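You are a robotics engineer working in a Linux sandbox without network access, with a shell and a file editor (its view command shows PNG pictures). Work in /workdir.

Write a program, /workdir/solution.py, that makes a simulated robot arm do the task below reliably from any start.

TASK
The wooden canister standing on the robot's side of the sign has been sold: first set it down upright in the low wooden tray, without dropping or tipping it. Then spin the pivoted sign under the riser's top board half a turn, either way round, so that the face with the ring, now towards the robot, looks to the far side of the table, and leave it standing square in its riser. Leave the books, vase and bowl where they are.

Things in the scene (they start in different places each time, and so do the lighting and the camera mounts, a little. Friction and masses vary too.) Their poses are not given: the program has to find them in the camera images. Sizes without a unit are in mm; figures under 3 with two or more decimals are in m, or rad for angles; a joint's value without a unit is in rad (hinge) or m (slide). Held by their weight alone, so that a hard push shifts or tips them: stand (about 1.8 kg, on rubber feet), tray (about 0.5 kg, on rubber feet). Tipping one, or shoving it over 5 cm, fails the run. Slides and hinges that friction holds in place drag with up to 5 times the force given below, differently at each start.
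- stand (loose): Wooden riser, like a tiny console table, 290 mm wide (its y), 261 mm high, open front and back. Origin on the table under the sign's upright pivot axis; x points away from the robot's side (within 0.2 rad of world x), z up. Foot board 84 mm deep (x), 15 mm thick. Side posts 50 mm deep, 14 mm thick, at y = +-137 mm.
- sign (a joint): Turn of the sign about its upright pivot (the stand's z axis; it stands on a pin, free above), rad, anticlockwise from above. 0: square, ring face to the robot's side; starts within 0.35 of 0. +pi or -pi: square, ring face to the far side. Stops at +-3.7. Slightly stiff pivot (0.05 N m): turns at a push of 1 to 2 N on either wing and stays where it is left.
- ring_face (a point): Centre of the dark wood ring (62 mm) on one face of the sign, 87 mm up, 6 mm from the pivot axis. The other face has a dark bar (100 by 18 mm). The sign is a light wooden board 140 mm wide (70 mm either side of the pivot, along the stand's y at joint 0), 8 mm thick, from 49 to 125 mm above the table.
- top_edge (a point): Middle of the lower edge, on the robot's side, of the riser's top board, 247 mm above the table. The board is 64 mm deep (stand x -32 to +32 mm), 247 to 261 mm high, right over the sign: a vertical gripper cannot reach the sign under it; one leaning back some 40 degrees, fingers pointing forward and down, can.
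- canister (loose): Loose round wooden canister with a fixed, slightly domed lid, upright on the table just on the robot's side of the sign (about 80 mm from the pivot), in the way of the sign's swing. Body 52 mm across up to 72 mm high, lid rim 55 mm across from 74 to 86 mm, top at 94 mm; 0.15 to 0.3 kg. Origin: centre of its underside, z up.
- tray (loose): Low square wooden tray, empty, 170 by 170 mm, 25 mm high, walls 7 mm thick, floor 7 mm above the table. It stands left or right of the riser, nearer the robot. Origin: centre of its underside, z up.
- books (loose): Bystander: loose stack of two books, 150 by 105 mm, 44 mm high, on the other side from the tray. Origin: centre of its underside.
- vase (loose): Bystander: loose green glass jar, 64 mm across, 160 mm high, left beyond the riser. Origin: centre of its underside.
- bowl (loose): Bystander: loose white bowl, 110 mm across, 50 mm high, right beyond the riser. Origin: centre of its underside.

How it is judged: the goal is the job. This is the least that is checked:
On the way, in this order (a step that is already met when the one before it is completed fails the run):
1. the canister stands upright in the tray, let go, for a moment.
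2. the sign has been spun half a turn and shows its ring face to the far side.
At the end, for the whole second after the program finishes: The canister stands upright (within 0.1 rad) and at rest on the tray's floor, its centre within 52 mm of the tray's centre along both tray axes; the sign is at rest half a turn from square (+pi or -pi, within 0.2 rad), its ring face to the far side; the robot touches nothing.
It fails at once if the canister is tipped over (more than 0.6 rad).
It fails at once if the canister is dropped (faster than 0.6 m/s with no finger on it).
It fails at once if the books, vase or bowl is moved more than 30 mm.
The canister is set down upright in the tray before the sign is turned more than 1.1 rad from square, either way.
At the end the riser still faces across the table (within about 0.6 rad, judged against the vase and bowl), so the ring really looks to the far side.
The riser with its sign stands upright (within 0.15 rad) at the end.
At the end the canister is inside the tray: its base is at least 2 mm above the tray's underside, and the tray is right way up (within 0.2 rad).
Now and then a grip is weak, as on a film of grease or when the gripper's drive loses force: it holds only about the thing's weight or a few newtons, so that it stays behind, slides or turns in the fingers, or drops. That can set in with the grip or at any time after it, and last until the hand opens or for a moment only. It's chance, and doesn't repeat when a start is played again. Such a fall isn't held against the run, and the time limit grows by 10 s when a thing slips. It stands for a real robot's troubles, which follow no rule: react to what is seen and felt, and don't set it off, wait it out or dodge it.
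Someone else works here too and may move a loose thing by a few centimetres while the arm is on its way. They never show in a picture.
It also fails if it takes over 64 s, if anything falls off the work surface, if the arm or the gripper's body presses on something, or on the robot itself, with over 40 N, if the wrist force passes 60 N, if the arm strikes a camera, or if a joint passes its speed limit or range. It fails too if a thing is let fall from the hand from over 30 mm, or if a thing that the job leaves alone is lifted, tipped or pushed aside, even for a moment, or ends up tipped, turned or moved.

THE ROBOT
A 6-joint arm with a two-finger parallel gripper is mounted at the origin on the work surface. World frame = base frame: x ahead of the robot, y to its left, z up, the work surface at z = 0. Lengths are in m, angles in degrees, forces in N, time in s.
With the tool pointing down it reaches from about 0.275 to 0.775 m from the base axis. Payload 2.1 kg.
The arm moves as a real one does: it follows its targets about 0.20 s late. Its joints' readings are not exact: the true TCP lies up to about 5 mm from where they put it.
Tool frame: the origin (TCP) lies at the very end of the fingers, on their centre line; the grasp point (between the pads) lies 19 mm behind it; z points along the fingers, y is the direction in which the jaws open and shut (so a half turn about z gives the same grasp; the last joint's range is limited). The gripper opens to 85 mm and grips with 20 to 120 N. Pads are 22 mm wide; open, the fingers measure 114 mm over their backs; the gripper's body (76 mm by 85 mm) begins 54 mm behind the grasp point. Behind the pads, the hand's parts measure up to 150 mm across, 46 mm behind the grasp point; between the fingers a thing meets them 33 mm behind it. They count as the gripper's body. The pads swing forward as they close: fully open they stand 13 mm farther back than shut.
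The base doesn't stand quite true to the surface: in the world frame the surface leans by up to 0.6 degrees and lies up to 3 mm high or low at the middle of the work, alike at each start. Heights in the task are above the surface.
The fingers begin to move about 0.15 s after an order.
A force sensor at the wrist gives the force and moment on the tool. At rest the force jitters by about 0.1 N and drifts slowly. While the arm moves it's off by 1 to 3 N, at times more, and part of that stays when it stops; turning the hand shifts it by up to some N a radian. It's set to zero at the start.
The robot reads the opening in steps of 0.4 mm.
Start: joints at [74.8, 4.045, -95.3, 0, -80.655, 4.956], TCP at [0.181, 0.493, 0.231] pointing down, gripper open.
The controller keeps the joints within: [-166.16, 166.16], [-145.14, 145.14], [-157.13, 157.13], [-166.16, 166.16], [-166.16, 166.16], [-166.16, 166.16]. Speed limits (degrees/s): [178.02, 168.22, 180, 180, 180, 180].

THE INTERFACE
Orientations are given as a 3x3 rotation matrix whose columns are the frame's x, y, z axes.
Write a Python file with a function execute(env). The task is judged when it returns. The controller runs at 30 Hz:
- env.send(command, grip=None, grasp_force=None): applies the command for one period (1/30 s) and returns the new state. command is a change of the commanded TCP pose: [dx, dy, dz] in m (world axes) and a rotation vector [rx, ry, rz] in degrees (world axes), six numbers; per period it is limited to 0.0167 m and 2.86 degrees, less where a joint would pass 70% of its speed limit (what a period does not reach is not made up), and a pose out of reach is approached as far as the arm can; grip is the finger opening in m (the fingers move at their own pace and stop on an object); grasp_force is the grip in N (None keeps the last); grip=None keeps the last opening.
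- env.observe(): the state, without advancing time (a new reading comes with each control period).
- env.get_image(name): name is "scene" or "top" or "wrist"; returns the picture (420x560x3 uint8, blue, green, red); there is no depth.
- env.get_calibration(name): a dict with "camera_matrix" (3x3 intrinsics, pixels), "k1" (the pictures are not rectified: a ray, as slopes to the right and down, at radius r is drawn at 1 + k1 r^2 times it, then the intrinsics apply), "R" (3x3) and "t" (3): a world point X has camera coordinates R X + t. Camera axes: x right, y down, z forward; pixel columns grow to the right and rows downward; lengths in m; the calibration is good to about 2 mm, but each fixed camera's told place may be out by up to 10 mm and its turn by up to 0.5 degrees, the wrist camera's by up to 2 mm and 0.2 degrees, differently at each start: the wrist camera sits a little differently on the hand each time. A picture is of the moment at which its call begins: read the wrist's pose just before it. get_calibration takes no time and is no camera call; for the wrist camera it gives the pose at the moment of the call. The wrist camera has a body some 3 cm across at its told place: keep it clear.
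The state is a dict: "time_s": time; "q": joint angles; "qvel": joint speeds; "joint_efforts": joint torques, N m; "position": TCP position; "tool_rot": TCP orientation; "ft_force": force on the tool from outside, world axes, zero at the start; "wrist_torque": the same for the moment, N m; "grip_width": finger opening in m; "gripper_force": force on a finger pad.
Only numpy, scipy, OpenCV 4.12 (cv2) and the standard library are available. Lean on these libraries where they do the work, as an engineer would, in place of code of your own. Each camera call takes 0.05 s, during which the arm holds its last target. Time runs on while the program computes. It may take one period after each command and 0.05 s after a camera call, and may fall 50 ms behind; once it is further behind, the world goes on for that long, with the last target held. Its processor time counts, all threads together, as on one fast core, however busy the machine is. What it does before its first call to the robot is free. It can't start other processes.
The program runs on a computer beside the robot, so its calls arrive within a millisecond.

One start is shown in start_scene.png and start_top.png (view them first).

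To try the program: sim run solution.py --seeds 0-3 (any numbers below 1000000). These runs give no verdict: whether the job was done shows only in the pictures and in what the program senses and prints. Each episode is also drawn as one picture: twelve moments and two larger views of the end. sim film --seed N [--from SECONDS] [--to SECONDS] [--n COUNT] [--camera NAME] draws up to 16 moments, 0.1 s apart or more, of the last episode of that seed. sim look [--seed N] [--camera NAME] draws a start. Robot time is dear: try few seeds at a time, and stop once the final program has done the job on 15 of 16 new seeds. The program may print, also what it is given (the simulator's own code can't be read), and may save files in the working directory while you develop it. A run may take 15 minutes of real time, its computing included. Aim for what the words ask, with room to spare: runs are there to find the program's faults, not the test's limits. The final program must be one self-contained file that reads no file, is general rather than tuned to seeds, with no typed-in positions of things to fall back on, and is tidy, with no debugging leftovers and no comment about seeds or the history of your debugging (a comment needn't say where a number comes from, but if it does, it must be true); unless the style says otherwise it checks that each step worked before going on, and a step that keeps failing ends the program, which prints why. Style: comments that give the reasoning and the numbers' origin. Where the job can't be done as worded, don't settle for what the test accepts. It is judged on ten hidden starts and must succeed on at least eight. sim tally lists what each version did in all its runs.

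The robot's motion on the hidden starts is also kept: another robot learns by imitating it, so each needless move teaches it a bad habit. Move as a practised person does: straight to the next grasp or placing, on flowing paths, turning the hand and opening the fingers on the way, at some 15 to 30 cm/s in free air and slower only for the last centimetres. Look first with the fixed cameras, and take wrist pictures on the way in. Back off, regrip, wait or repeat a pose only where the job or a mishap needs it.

View /workdir/start_scene.png

View /workdir/start_top.png

```bash
cd /workdir; ls -la; sim --help; nproc; python3 -c "import cv2,scipy,numpy;print(cv2.__version__,scipy.__version__,numpy.__version__)"
```

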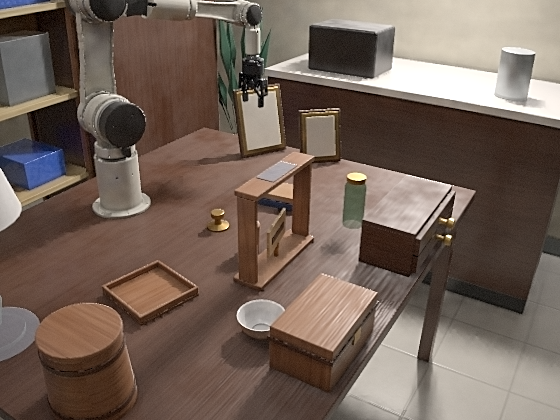

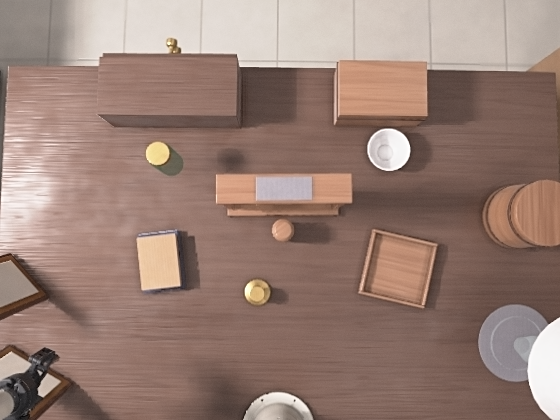

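```text
total 648
drwxr-xr-x  3 agent agent   4096 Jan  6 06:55 .
drwxr-xr-x 23 root  root    4096 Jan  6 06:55 ..
drwxr-xr-x  2 agent agent   4096 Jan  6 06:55 pics
-rw-r--r--  1 agent agent 363388 Jan  1  1970 start_scene.png
-rw-r--r--  1 agent agent 285601 Jan  1  1970 start_top.png
usage: sim [-h] {run,look,film,tally} ...

positional arguments:
  {run,look,film,tally}

options:
  -h, --help            show this help message and exit
4
4.12.0 1.16.1 2.3.5
```

```bash
cd /workdir; for c in run look film tally; do sim $c --help; done; ls pics; sim look --seed 1; sim look --seed 2 --camera top; ls pics
```

```text
usage: sim run [-h] [--seeds SEEDS] [--film] program

positional arguments:
  program

options:
  -h, --help     show this help message and exit
  --seeds SEEDS
  --film
usage: sim look [-h] [--seed SEED] [--camera CAMERA]

options:
  -h, --help       show this help message and exit
  --seed SEED
  --camera CAMERA
usage: sim film [-h] [--seed SEED] [--from START] [--to STOP] [--n N]
                [--camera CAMERA]

options:
  -h, --help       show this help message and exit
  --seed SEED
  --from START
  --to STOP
  --n N
  --camera CAMERA
usage: sim tally [-h] [program]

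positional arguments:
  program

options:
  -h, --help  show this help message and exit
picture: /workdir/pics/look_1.png
picture: /workdir/pics/look_2.png
look_1.png
look_2.png
```

View /workdir/pics/look_1.png

View /workdir/pics/look_2.png

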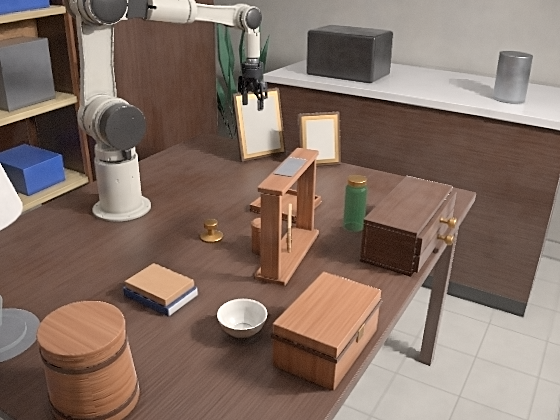

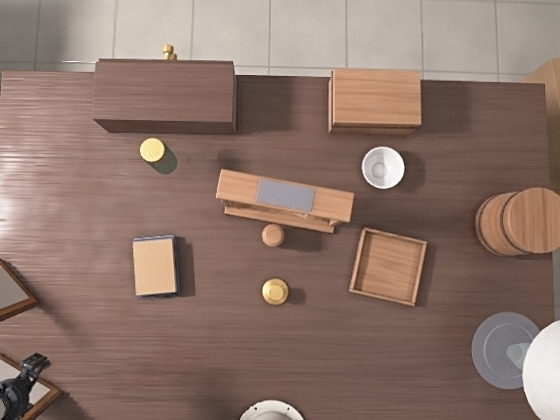

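```bash
cd /workdir; mkdir -p data; cat > grab.py <<'E'
import numpy as np, cv2, pickle, os, glob
def execute(env):
    s=env.observe()
    d={'s':s}
    for n in ('scene','top','wrist'):
        d[n]=(env.get_calibration(n),env.get_image(n))
    k=len(glob.glob('/workdir/data/g*.pkl'))
    import time
    name='/workdir/data/g%d.pkl'%(int(d['top'][1].sum())%100000)
    pickle.dump(d,open(name,'wb'))
    print(name)
    np.set_printoptions(precision=4,suppress=True)
    for n in ('scene','top','wrist'):
        c=d[n][0]; R=np.array(c['R']); print(n,-R.T@np.array(c['t']),R[2],c['k1'],np.array(c['camera_matrix'])[:2].ravel())
    c=d['wrist'][0];R=np.array(c['R']);T=np.array(s['tool_rot'])
    print(T.T@(-R.T@np.array(c['t'])-s['position']), T.T@R.T)
    print(s)
E
sim run grab.py --seeds 0-11 | head -150
```

```text
seed 0: ran (1.45 s)
  peaks (forces smoothed over 0.04 s; joint_speed as a share of its limit): {'wrist_N': 0.03, 'joint_speed': 0.0}
  printed:
    /workdir/data/g44688.pkl
    scene [ 1.2359 -1.0842  0.8095] [-0.4683  0.76   -0.4506] -0.13488679050510702 [550.9374   0.     272.264    0.     550.9374 204.3515]
    top [ 0.4648 -0.0125  1.2945] [ 0.0961  0.0064 -0.9954] -0.038484317311382264 [501.3259   0.     277.4049   0.     501.3259 208.0696]
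    wrist [0.2047 0.568  0.3728] [-0.1085 -0.2924 -0.9501] 0.05142697295987736 [458.9755   0.     280.1994   0.     458.9755 212.3909]
    [ 0.0788 -0.0035 -0.1418] [[ 0.0001 -0.9503 -0.3114]
     [ 1.      0.0005 -0.0011]
     [ 0.0012 -0.3114  0.9503]]
    {'time_s': 0.0, 'q': array([ 74.7991,   4.0464, -95.3244,   0.0043, -80.6556,   4.9544]), 'qvel': array([ 0.017 , -0.0229, -0.0342, -0.0406, -0.0186,  0.0067]), 'joint_efforts': array([ -0.0868, -28.0988,  21.3392,  -0.8149,  -0.0132,   0.0061]), 'position': array([0.1808, 0.4927, 0.231 ]), 'tool_rot': array([[ 0.3446,  0.9388, -0.0002],
           [ 0.9388, -0.3446, -0.0004],
           [-0.0005, -0.    , -1.    ]]), 'ft_force': array([0., 0., 0.]), 'wrist_torque': array([-0.0001, -0.0008,  0.0005]), 'gripper_force': 0.0, 'grip_width': 0.08543999999999999}
seed 1: ran (1.45 s)
  peaks (forces smoothed over 0.04 s; joint_speed as a share of its limit): {'wrist_N': 0.03, 'joint_speed': 0.0}
  printed:
    /workdir/data/g83542.pkl
    scene [ 1.2402 -1.104   0.7671] [-0.4686  0.7733 -0.4271] -0.13488679050510702 [550.9374   0.     272.264    0.     550.9374 204.3515]
    top [ 0.4424 -0.0006  1.3126] [ 0.1059  0.0124 -0.9943] -0.038484317311382264 [501.3259   0.     277.4049   0.     501.3259 208.0696]
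    wrist [0.2047 0.568  0.3728] [-0.1085 -0.2924 -0.9501] 0.05142697295987736 [458.9755   0.     280.1994   0.     458.9755 212.3909]
    [ 0.0788 -0.0035 -0.1418] [[ 0.0002 -0.9503 -0.3114]
     [ 1.      0.0005 -0.0011]
     [ 0.0012 -0.3114  0.9503]]
    {'time_s': 0.0, 'q': array([ 74.7999,   4.0471, -95.3255,   0.0036, -80.6554,   4.9565]), 'qvel': array([-0.0083, -0.005 , -0.0288, -0.0269,  0.0518,  0.0386]), 'joint_efforts': array([ -0.0834, -28.1188,  21.3468,  -0.8126,   0.0037,   0.0143]), 'position': array([0.1808, 0.4927, 0.231 ]), 'tool_rot': array([[ 0.3446,  0.9388, -0.0002],
           [ 0.9388, -0.3446, -0.0005],
           [-0.0005, -0.    , -1.    ]]), 'ft_force': array([0., 0., 0.]), 'wrist_torque': array([0.0092, 0.0062, 0.0035]), 'gripper_force': 0.0, 'grip_width': 0.08543999999999999}
seed 2: ran (1.45 s)
  peaks (forces smoothed over 0.04 s; joint_speed as a share of its limit): {'wrist_N': 0.03, 'joint_speed': 0.0}
  printed:
    /workdir/data/g35566.pkl
    scene [ 1.2538 -1.0746  0.7913] [-0.4789  0.7541 -0.4495] -0.13488679050510702 [550.9374   0.     272.264    0.     550.9374 204.3515]
    top [0.4574 0.0144 1.3225] [ 0.103  -0.0145 -0.9946] -0.038484317311382264 [501.3259   0.     277.4049   0.     501.3259 208.0696]
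    wrist [0.2047 0.568  0.3728] [-0.1085 -0.2924 -0.9501] 0.05142697295987736 [458.9755   0.     280.1994   0.     458.9755 212.3909]
    [ 0.0788 -0.0035 -0.1418] [[ 0.0002 -0.9503 -0.3114]
     [ 1.      0.0005 -0.0011]
     [ 0.0012 -0.3114  0.9503]]
    {'time_s': 0.0, 'q': array([ 74.801 ,   4.0472, -95.325 ,   0.0043, -80.6562,   4.9571]), 'qvel': array([-0.0128, -0.0279,  0.0258, -0.0121,  0.0341, -0.0202]), 'joint_efforts': array([ -0.0867, -28.1323,  21.3387,  -0.8152,  -0.0118,  -0.011 ]), 'position': array([0.1808, 0.4927, 0.231 ]), 'tool_rot': array([[ 0.3446,  0.9388, -0.0002],
           [ 0.9388, -0.3446, -0.0005],
           [-0.0005, -0.    , -1.    ]]), 'ft_force': array([0., 0., 0.]), 'wrist_torque': array([-0.0001,  0.0013,  0.001 ]), 'gripper_force': 0.0, 'grip_width': 0.08543999999999999}
seed 3: ran (1.45 s)
  peaks (forces smoothed over 0.04 s; joint_speed as a share of its limit): {'wrist_N': 0.03, 'joint_speed': 0.0}
  printed:
    /workdir/data/g73788.pkl
    scene [ 1.2543 -1.0892  0.7927] [-0.4759  0.7529 -0.4547] -0.13488679050510702 [550.9374   0.     272.264    0.     550.9374 204.3515]
    top [ 0.47   -0.0022  1.3223] [ 0.071   0.017  -0.9973] -0.038484317311382264 [501.3259   0.     277.4049   0.     501.3259 208.0696]
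    wrist [0.2047 0.568  0.3728] [-0.1085 -0.2924 -0.9501] 0.05142697295987736 [458.9755   0.     280.1994   0.     458.9755 212.3909]
    [ 0.0788 -0.0035 -0.1419] [[ 0.0002 -0.9503 -0.3114]
     [ 1.      0.0005 -0.0011]
     [ 0.0012 -0.3114  0.9503]]
    {'time_s': 0.0, 'q': array([ 74.8002,   4.047 , -95.3258,   0.0042, -80.6543,   4.9561]), 'qvel': array([-0.0189,  0.0068,  0.0065, -0.0049,  0.0047, -0.0116]), 'joint_efforts': array([ -0.0995, -28.1549,  21.3352,  -0.7981,  -0.0046,  -0.0022]), 'position': array([0.1808, 0.4927, 0.231 ]), 'tool_rot': array([[ 0.3446,  0.9388, -0.0002],
           [ 0.9388, -0.3446, -0.0004],
           [-0.0005, -0.    , -1.    ]]), 'ft_force': array([0., 0., 0.]), 'wrist_torque': array([-0.0073,  0.0011,  0.0055]), 'gripper_force': 0.0, 'grip_width': 0.08543999999999999}
seed 4: ran (1.45 s)
  peaks (forces smoothed over 0.04 s; joint_speed as a share of its limit): {'wrist_N': 0.03, 'joint_speed': 0.0}
  printed:
    /workdir/data/g54658.pkl
    scene [ 1.2515 -1.0653  0.796 ] [-0.4899  0.7541 -0.4374] -0.13488679050510702 [550.9374   0.     272.264    0.     550.9374 204.3515]
    top [ 0.4443 -0.0143  1.3141] [ 0.1086  0.0252 -0.9938] -0.038484317311382264 [501.3259   0.     277.4049   0.     501.3259 208.0696]
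    wrist [0.2047 0.568  0.3728] [-0.1085 -0.2924 -0.9501] 0.05142697295987736 [458.9755   0.     280.1994   0.     458.9755 212.3909]
    [ 0.0788 -0.0035 -0.1418] [[ 0.0002 -0.9503 -0.3114]
     [ 1.      0.0005 -0.0011]
     [ 0.0012 -0.3114  0.9503]]
    {'time_s': 0.0, 'q': array([ 74.8001,   4.0472, -95.3252,   0.0048, -80.6552,   4.956 ]), 'qvel': array([-0.0053, -0.0028, -0.0079, -0.0417, -0.005 ,  0.0154]), 'joint_efforts': array([ -0.0894, -28.1441,  21.3351,  -0.8091,  -0.0254,  -0.0083]), 'position': array([0.1808, 0.4927, 0.231 ]), 'tool_rot': array([[ 0.3446,  0.9388, -0.0002],
           [ 0.9388, -0.3446, -0.0004],
           [-0.0005, -0.    , -1.    ]]), 'ft_force': array([0., 0., 0.]), 'wrist_torque': array([ 0.0013, -0.0024,  0.0113]), 'gripper_force': 0.0, 'grip_width': 0.08543999999999999}
seed 5: ran (1.45 s)
  peaks (forces smoothed over 0.04 s; joint_speed as a share of its limit): {'wrist_N': 0.03, 'joint_speed': 0.0}
  printed:
    /workdir/data/g42925.pkl
    scene [ 1.244  -1.0937  0.7935] [-0.4673  0.7656 -0.4422] -0.13488679050510702 [550.9374   0.     272.264    0.     550.9374 204.3515]
    top [0.4544 0.01   1.3032] [ 0.0922 -0.0099 -0.9957] -0.038484317311382264 [501.3259   0.     277.4049   0.     501.3259 208.0696]
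    wrist [0.2047 0.568  0.3728] [-0.1085 -0.2924 -0.9501] 0.05142697295987736 [458.9755   0.     280.1994   0.     458.9755 212.3909]
    [ 0.0788 -0.0035 -0.1418] [[ 0.0001 -0.9503 -0.3114]
     [ 1.      0.0005 -0.0011]
     [ 0.0012 -0.3114  0.9503]]
    {'time_s': 0.0, 'q': array([ 74.8003,   4.0463, -95.3254,   0.003 , -80.6551,   4.955 ]), 'qvel': array([ 0.0087,  0.0272, -0.0154, -0.058 ,  0.0232,  0.0061]), 'joint_efforts': array([ -0.0879, -28.1721,  21.3198,  -0.8021,  -0.0295,   0.0072]), 'position': array([0.1808, 0.4927, 0.231 ]), 'tool_rot': array([[ 0.3446,  0.9388, -0.0002],
           [ 0.9388, -0.3446, -0.0004],
           [-0.0005, -0.    , -1.    ]]), 'ft_force': array([0., 0., 0.]), 'wrist_torque': array([-0.0109, -0.0038, -0.0009]), 'gripper_force': 0.0, 'grip_width': 0.08543999999999999}
seed 6: ran (1.45 s)
  peaks (forces smoothed over 0.04 s; joint_speed as a share of its limit): {'wrist_N': 0.03, 'joint_speed': 0.0}
  printed:
    /workdir/data/g17224.pkl
    scene [ 1.2384 -1.0865  0.8014] [-0.4697  0.7618 -0.4461] -0.13488679050510702 [550.9374   0.     272.264    0.     550.9374 204.3515]
    top [ 0.4799 -0.015   1.3081] [ 0.0816  0.0055 -0.9966] -0.038484317311382264 [501.3259   0.     277.4049   0.     501.3259 208.0696]
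    wrist [0.2047 0.568  0.3728] [-0.1085 -0.2924 -0.9501] 0.05142697295987736 [458.9755   0.     280.1994   0.     458.9755 212.3909]
    [ 0.0788 -0.0036 -0.1418] [[ 0.0002 -0.9503 -0.3114]
     [ 1.      0.0006 -0.0011]
     [ 0.0012 -0.3114  0.9503]]
    {'time_s': 0.0, 'q': array([ 74.799 ,   4.0462, -95.3255,   0.0038, -80.6565,   4.957 ]), 'qvel': array([-0.021 ,  0.0201,  0.0052, -0.0446,  0.0002,  0.0181]), 'joint_efforts': array([ -0.0941, -28.1457,  21.3376,  -0.7948,   0.0029,   0.0069]), 'position': array([0.1808, 0.4927, 0.231 ]), 'tool_rot': array([[ 0.3446,  0.9387, -0.0002],
           [ 0.9387, -0.3446, -0.0005],
           [-0.0005, -0.    , -1.    ]]), 'ft_force': array([0., 0., 0.]), 'wrist_torque': array([ 0.0013, -0.0073,  0.005 ]), 'gripper_force': 0.0, 'grip_width': 0.08543999999999999}
seed 7: ran (1.45 s)
  peaks (forces smoothed over 0.04 s; joint_speed as a share of its limit): {'wrist_N': 0.03, 'joint_speed': 0.0}
  printed:
    /workdir/data/g87414.pkl
    scene [ 1.2289 -1.0977  0.7678] [-0.4641  0.7726 -0.4332] -0.13488679050510702 [550.9374   0.     272.264    0.     550.9374 204.3515]
    top [ 0.4382 -0.012   1.2976] [ 0.1122  0.026  -0.9933] -0.038484317311382264 [501.3259   0.     277.4049   0.     501.3259 208.0696]
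    wrist [0.2047 0.568  0.3728] [-0.1085 -0.2924 -0.9501] 0.05142697295987736 [458.9755   0.     280.1994   0.     458.9755 212.3909]
    [ 0.0788 -0.0036 -0.1418] [[ 0.0002 -0.9503 -0.3114]
     [ 1.      0.0005 -0.0011]
     [ 0.0012 -0.3114  0.9503]]
    {'time_s': 0.0, 'q': array([ 74.7993,   4.0472, -95.3256,   0.0027, -80.6552,   4.9553]), 'qvel': array([-0.0159, -0.0101,  0.0044, -0.022 ,  0.0422, -0.0145]), 'joint_efforts': array([ -0.0898, -28.1285,  21.3253,  -0.7802,  -0.0235,  -0.0212]), 'position': array([0.1808, 0.4927, 0.231 ]), 'tool_rot': array([[ 0.3446,  0.9388, -0.0002],
           [ 0.9388, -0.3446, -0.0005],
           [-0.0005, -0.    , -1.    ]]), 'ft_force': array([0., 0., 0.]), 'wrist_torque': array([ 0.0086, -0.003 , -0.0079]), 'gripper_force': 0.0, 'grip_width': 0.08543999999999999}
seed 8: ran (1.45 s)
  peaks (forces smoothed over 0.04 s; joint_speed as a share of its limit): {'wrist_N': 0.03, 'joint_speed': 0.0}
  printed:
    /workdir/data/g50963.pkl
    scene [ 1.2713 -1.0822  0.7673] [-0.496   0.7545 -0.4298] -0.13488679050510702 [550.9374   0.     272.264    0.     550.9374 204.3515]
    top [0.4764 0.0047 1.3118] [ 0.0803 -0.0162 -0.9966] -0.038484317311382264 [501.3259   0.     277.4049   0.     501.3259 208.0696]
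    wrist [0.2047 0.568  0.3728] [-0.1085 -0.2924 -0.9501] 0.05142697295987736 [458.9755   0.     280.1994   0.     458.9755 212.3909]
    [ 0.0788 -0.0035 -0.1419] [[ 0.0002 -0.9503 -0.3114]
     [ 1.      0.0005 -0.0011]
     [ 0.0012 -0.3114  0.9503]]
    {'time_s': 0.0, 'q': array([ 74.7999,   4.0467, -95.3269,   0.0047, -80.6547,   4.9572]), 'qvel': array([-0.0139,  0.0004,  0.0042, -0.0248,  0.0126,  0.0156]), 'joint_efforts': array([ -0.0921, -28.158 ,  21.3125,  -0.7807,  -0.0273,  -0.0053]), 'position': array([0.1808, 0.4927, 0.231 ]), 'tool_rot': array([[ 0.3446,  0.9387, -0.0002],
           [ 0.9387, -0.3446, -0.0005],
           [-0.0005, -0.    , -1.    ]]), 'ft_force': array([0., 0., 0.]), 'wrist_torque': array([-0.0082,  0.0029,  0.0017]), 'gripper_force': 0.0, 'grip_width': 0.08543999999999999}
seed 9: ran (1.45 s)
  peaks (forces smoothed over 0.04 s; joint_speed as a share of its limit): {'wrist_N': 0.03, 'joint_speed': 0.0}
  printed:
    /workdir/data/g70409.pkl
    scene [ 1.2409 -1.0747  0.7803] [-0.4694  0.7731 -0.4265] -0.13488679050510702 [550.9374   0.     272.264    0.     550.9374 204.3515]
    top [ 0.4574 -0.0004  1.3192] [ 0.107   0.0037 -0.9943] -0.038484317311382264 [501.3259   0.     277.4049   0.     501.3259 208.0696]
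    wrist [0.2047 0.568  0.3728] [-0.1085 -0.2924 -0.9501] 0.05142697295987736 [458.9755   0.     280.1994   0.     458.9755 212.3909]
    [ 0.0788 -0.0035 -0.1418] [[ 0.0002 -0.9503 -0.3114]
     [ 1.      0.0005 -0.0011]
     [ 0.0012 -0.3114  0.9503]]
    {'time_s': 0.0, 'q': array([ 74.8009,   4.046 , -95.3242,   0.0057, -80.6565,   4.9566]), 'qvel': array([-0.0274, -0.023 , -0.0083, -0.0276,  0.0181, -0.0108]), 'joint_efforts': array([ -0.0994, -28.1358,  21.3392,  -0.8229,  -0.0268,   0.0201]), 'position': array([0.1808, 0.4927, 0.2311]), 'tool_rot': array([[ 0.3446,  0.9388, -0.0002],
           [ 0.9388, -0.3446, -0.0004],
           [-0.0005, -0.0001, -1.    ]]), 'ft_force': array([0., 0., 0.]), 'wrist_torque': array([ 0.0018, -0.0044, -0.0041]), 'gripper_force': 0.0, 'grip_width': 0.08543999999999999}
seed 10: ran (1.45 s)
  peaks (forces smoothed over 0.04 s; joint_speed as a share of its limit): {'wrist_N': 0.03, 'joint_speed': 0.0}
  printed:
    /workdir/data/g6383.pkl
    scene [ 1.2389 -1.0755  0.7926] [-0.4539  0.7678 -0.4522] -0.13488679050510702 [550.9374   0.     272.264    0.     550.9374 204.3515]
    top [ 0.4817 -0.0141  1.3235] [ 0.0569  0.0056 -0.9984] -0.038484317311382264 [501.3259   0.     277.4049   0.     501.3259 208.0696]
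    wrist [0.2047 0.568  0.3728] [-0.1085 -0.2924 -0.9501] 0.05142697295987736 [458.9755   0.     280.1994   0.     458.9755 212.3909]
    [ 0.0788 -0.0035 -0.1419] [[ 0.0002 -0.9503 -0.3114]
     [ 1.      0.0005 -0.0011]
     [ 0.0012 -0.3114  0.9503]]
    {'time_s': 0.0, 'q': array([ 74.7999,   4.048 , -95.3255,   0.0047, -80.655 ,   4.9554]), 'qvel': array([ 0.0106, -0.0006,  0.0252, -0.0377,  0.021 ,  0.0084]), 'joint_efforts': array([ -0.099 , -28.1504,  21.3237,  -0.7955,   0.0079,   0.0007]), 'position': array([0.1808, 0.4927, 0.231 ]), 'tool_rot': array([[ 0.3446,  0.9388, -0.0002],
           [ 0.9388, -0.3446, -0.0005],
           [-0.0005, -0.    , -1.    ]]), 'ft_force': array([0., 0., 0.]), 'wrist_torque': array([-0.0077,  0.0049,  0.0042]), 'gripper_force': 0.0, 'grip_width': 0.08543999999999999}
seed 11: ran (1.45 s)
  peaks (forces smoothed over 0.04 s; joint_speed as a share of its limit): {'wrist_N': 0.03, 'joint_speed': 0.0}
  printed:
    /workdir/data/g30387.pkl
    scene [ 1.2298 -1.0665  0.7916] [-0.4828  0.7496 -0.4528] -0.13488679050510702 [550.9374   0.     272.264    0.     550.9374 204.3515]
    top [ 0.4493 -0.0102  1.3247] [ 0.0972  0.0224 -0.995 ] -0.038484317311382264 [501.3259   0.     277.4049   0.     501.3259 208.0696]
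    wrist [0.2047 0.568  0.3728] [-0.1085 -0.2924 -0.9501] 0.05142697295987736 [458.9755   0.     280.1994   0.     458.9755 212.3909]
```

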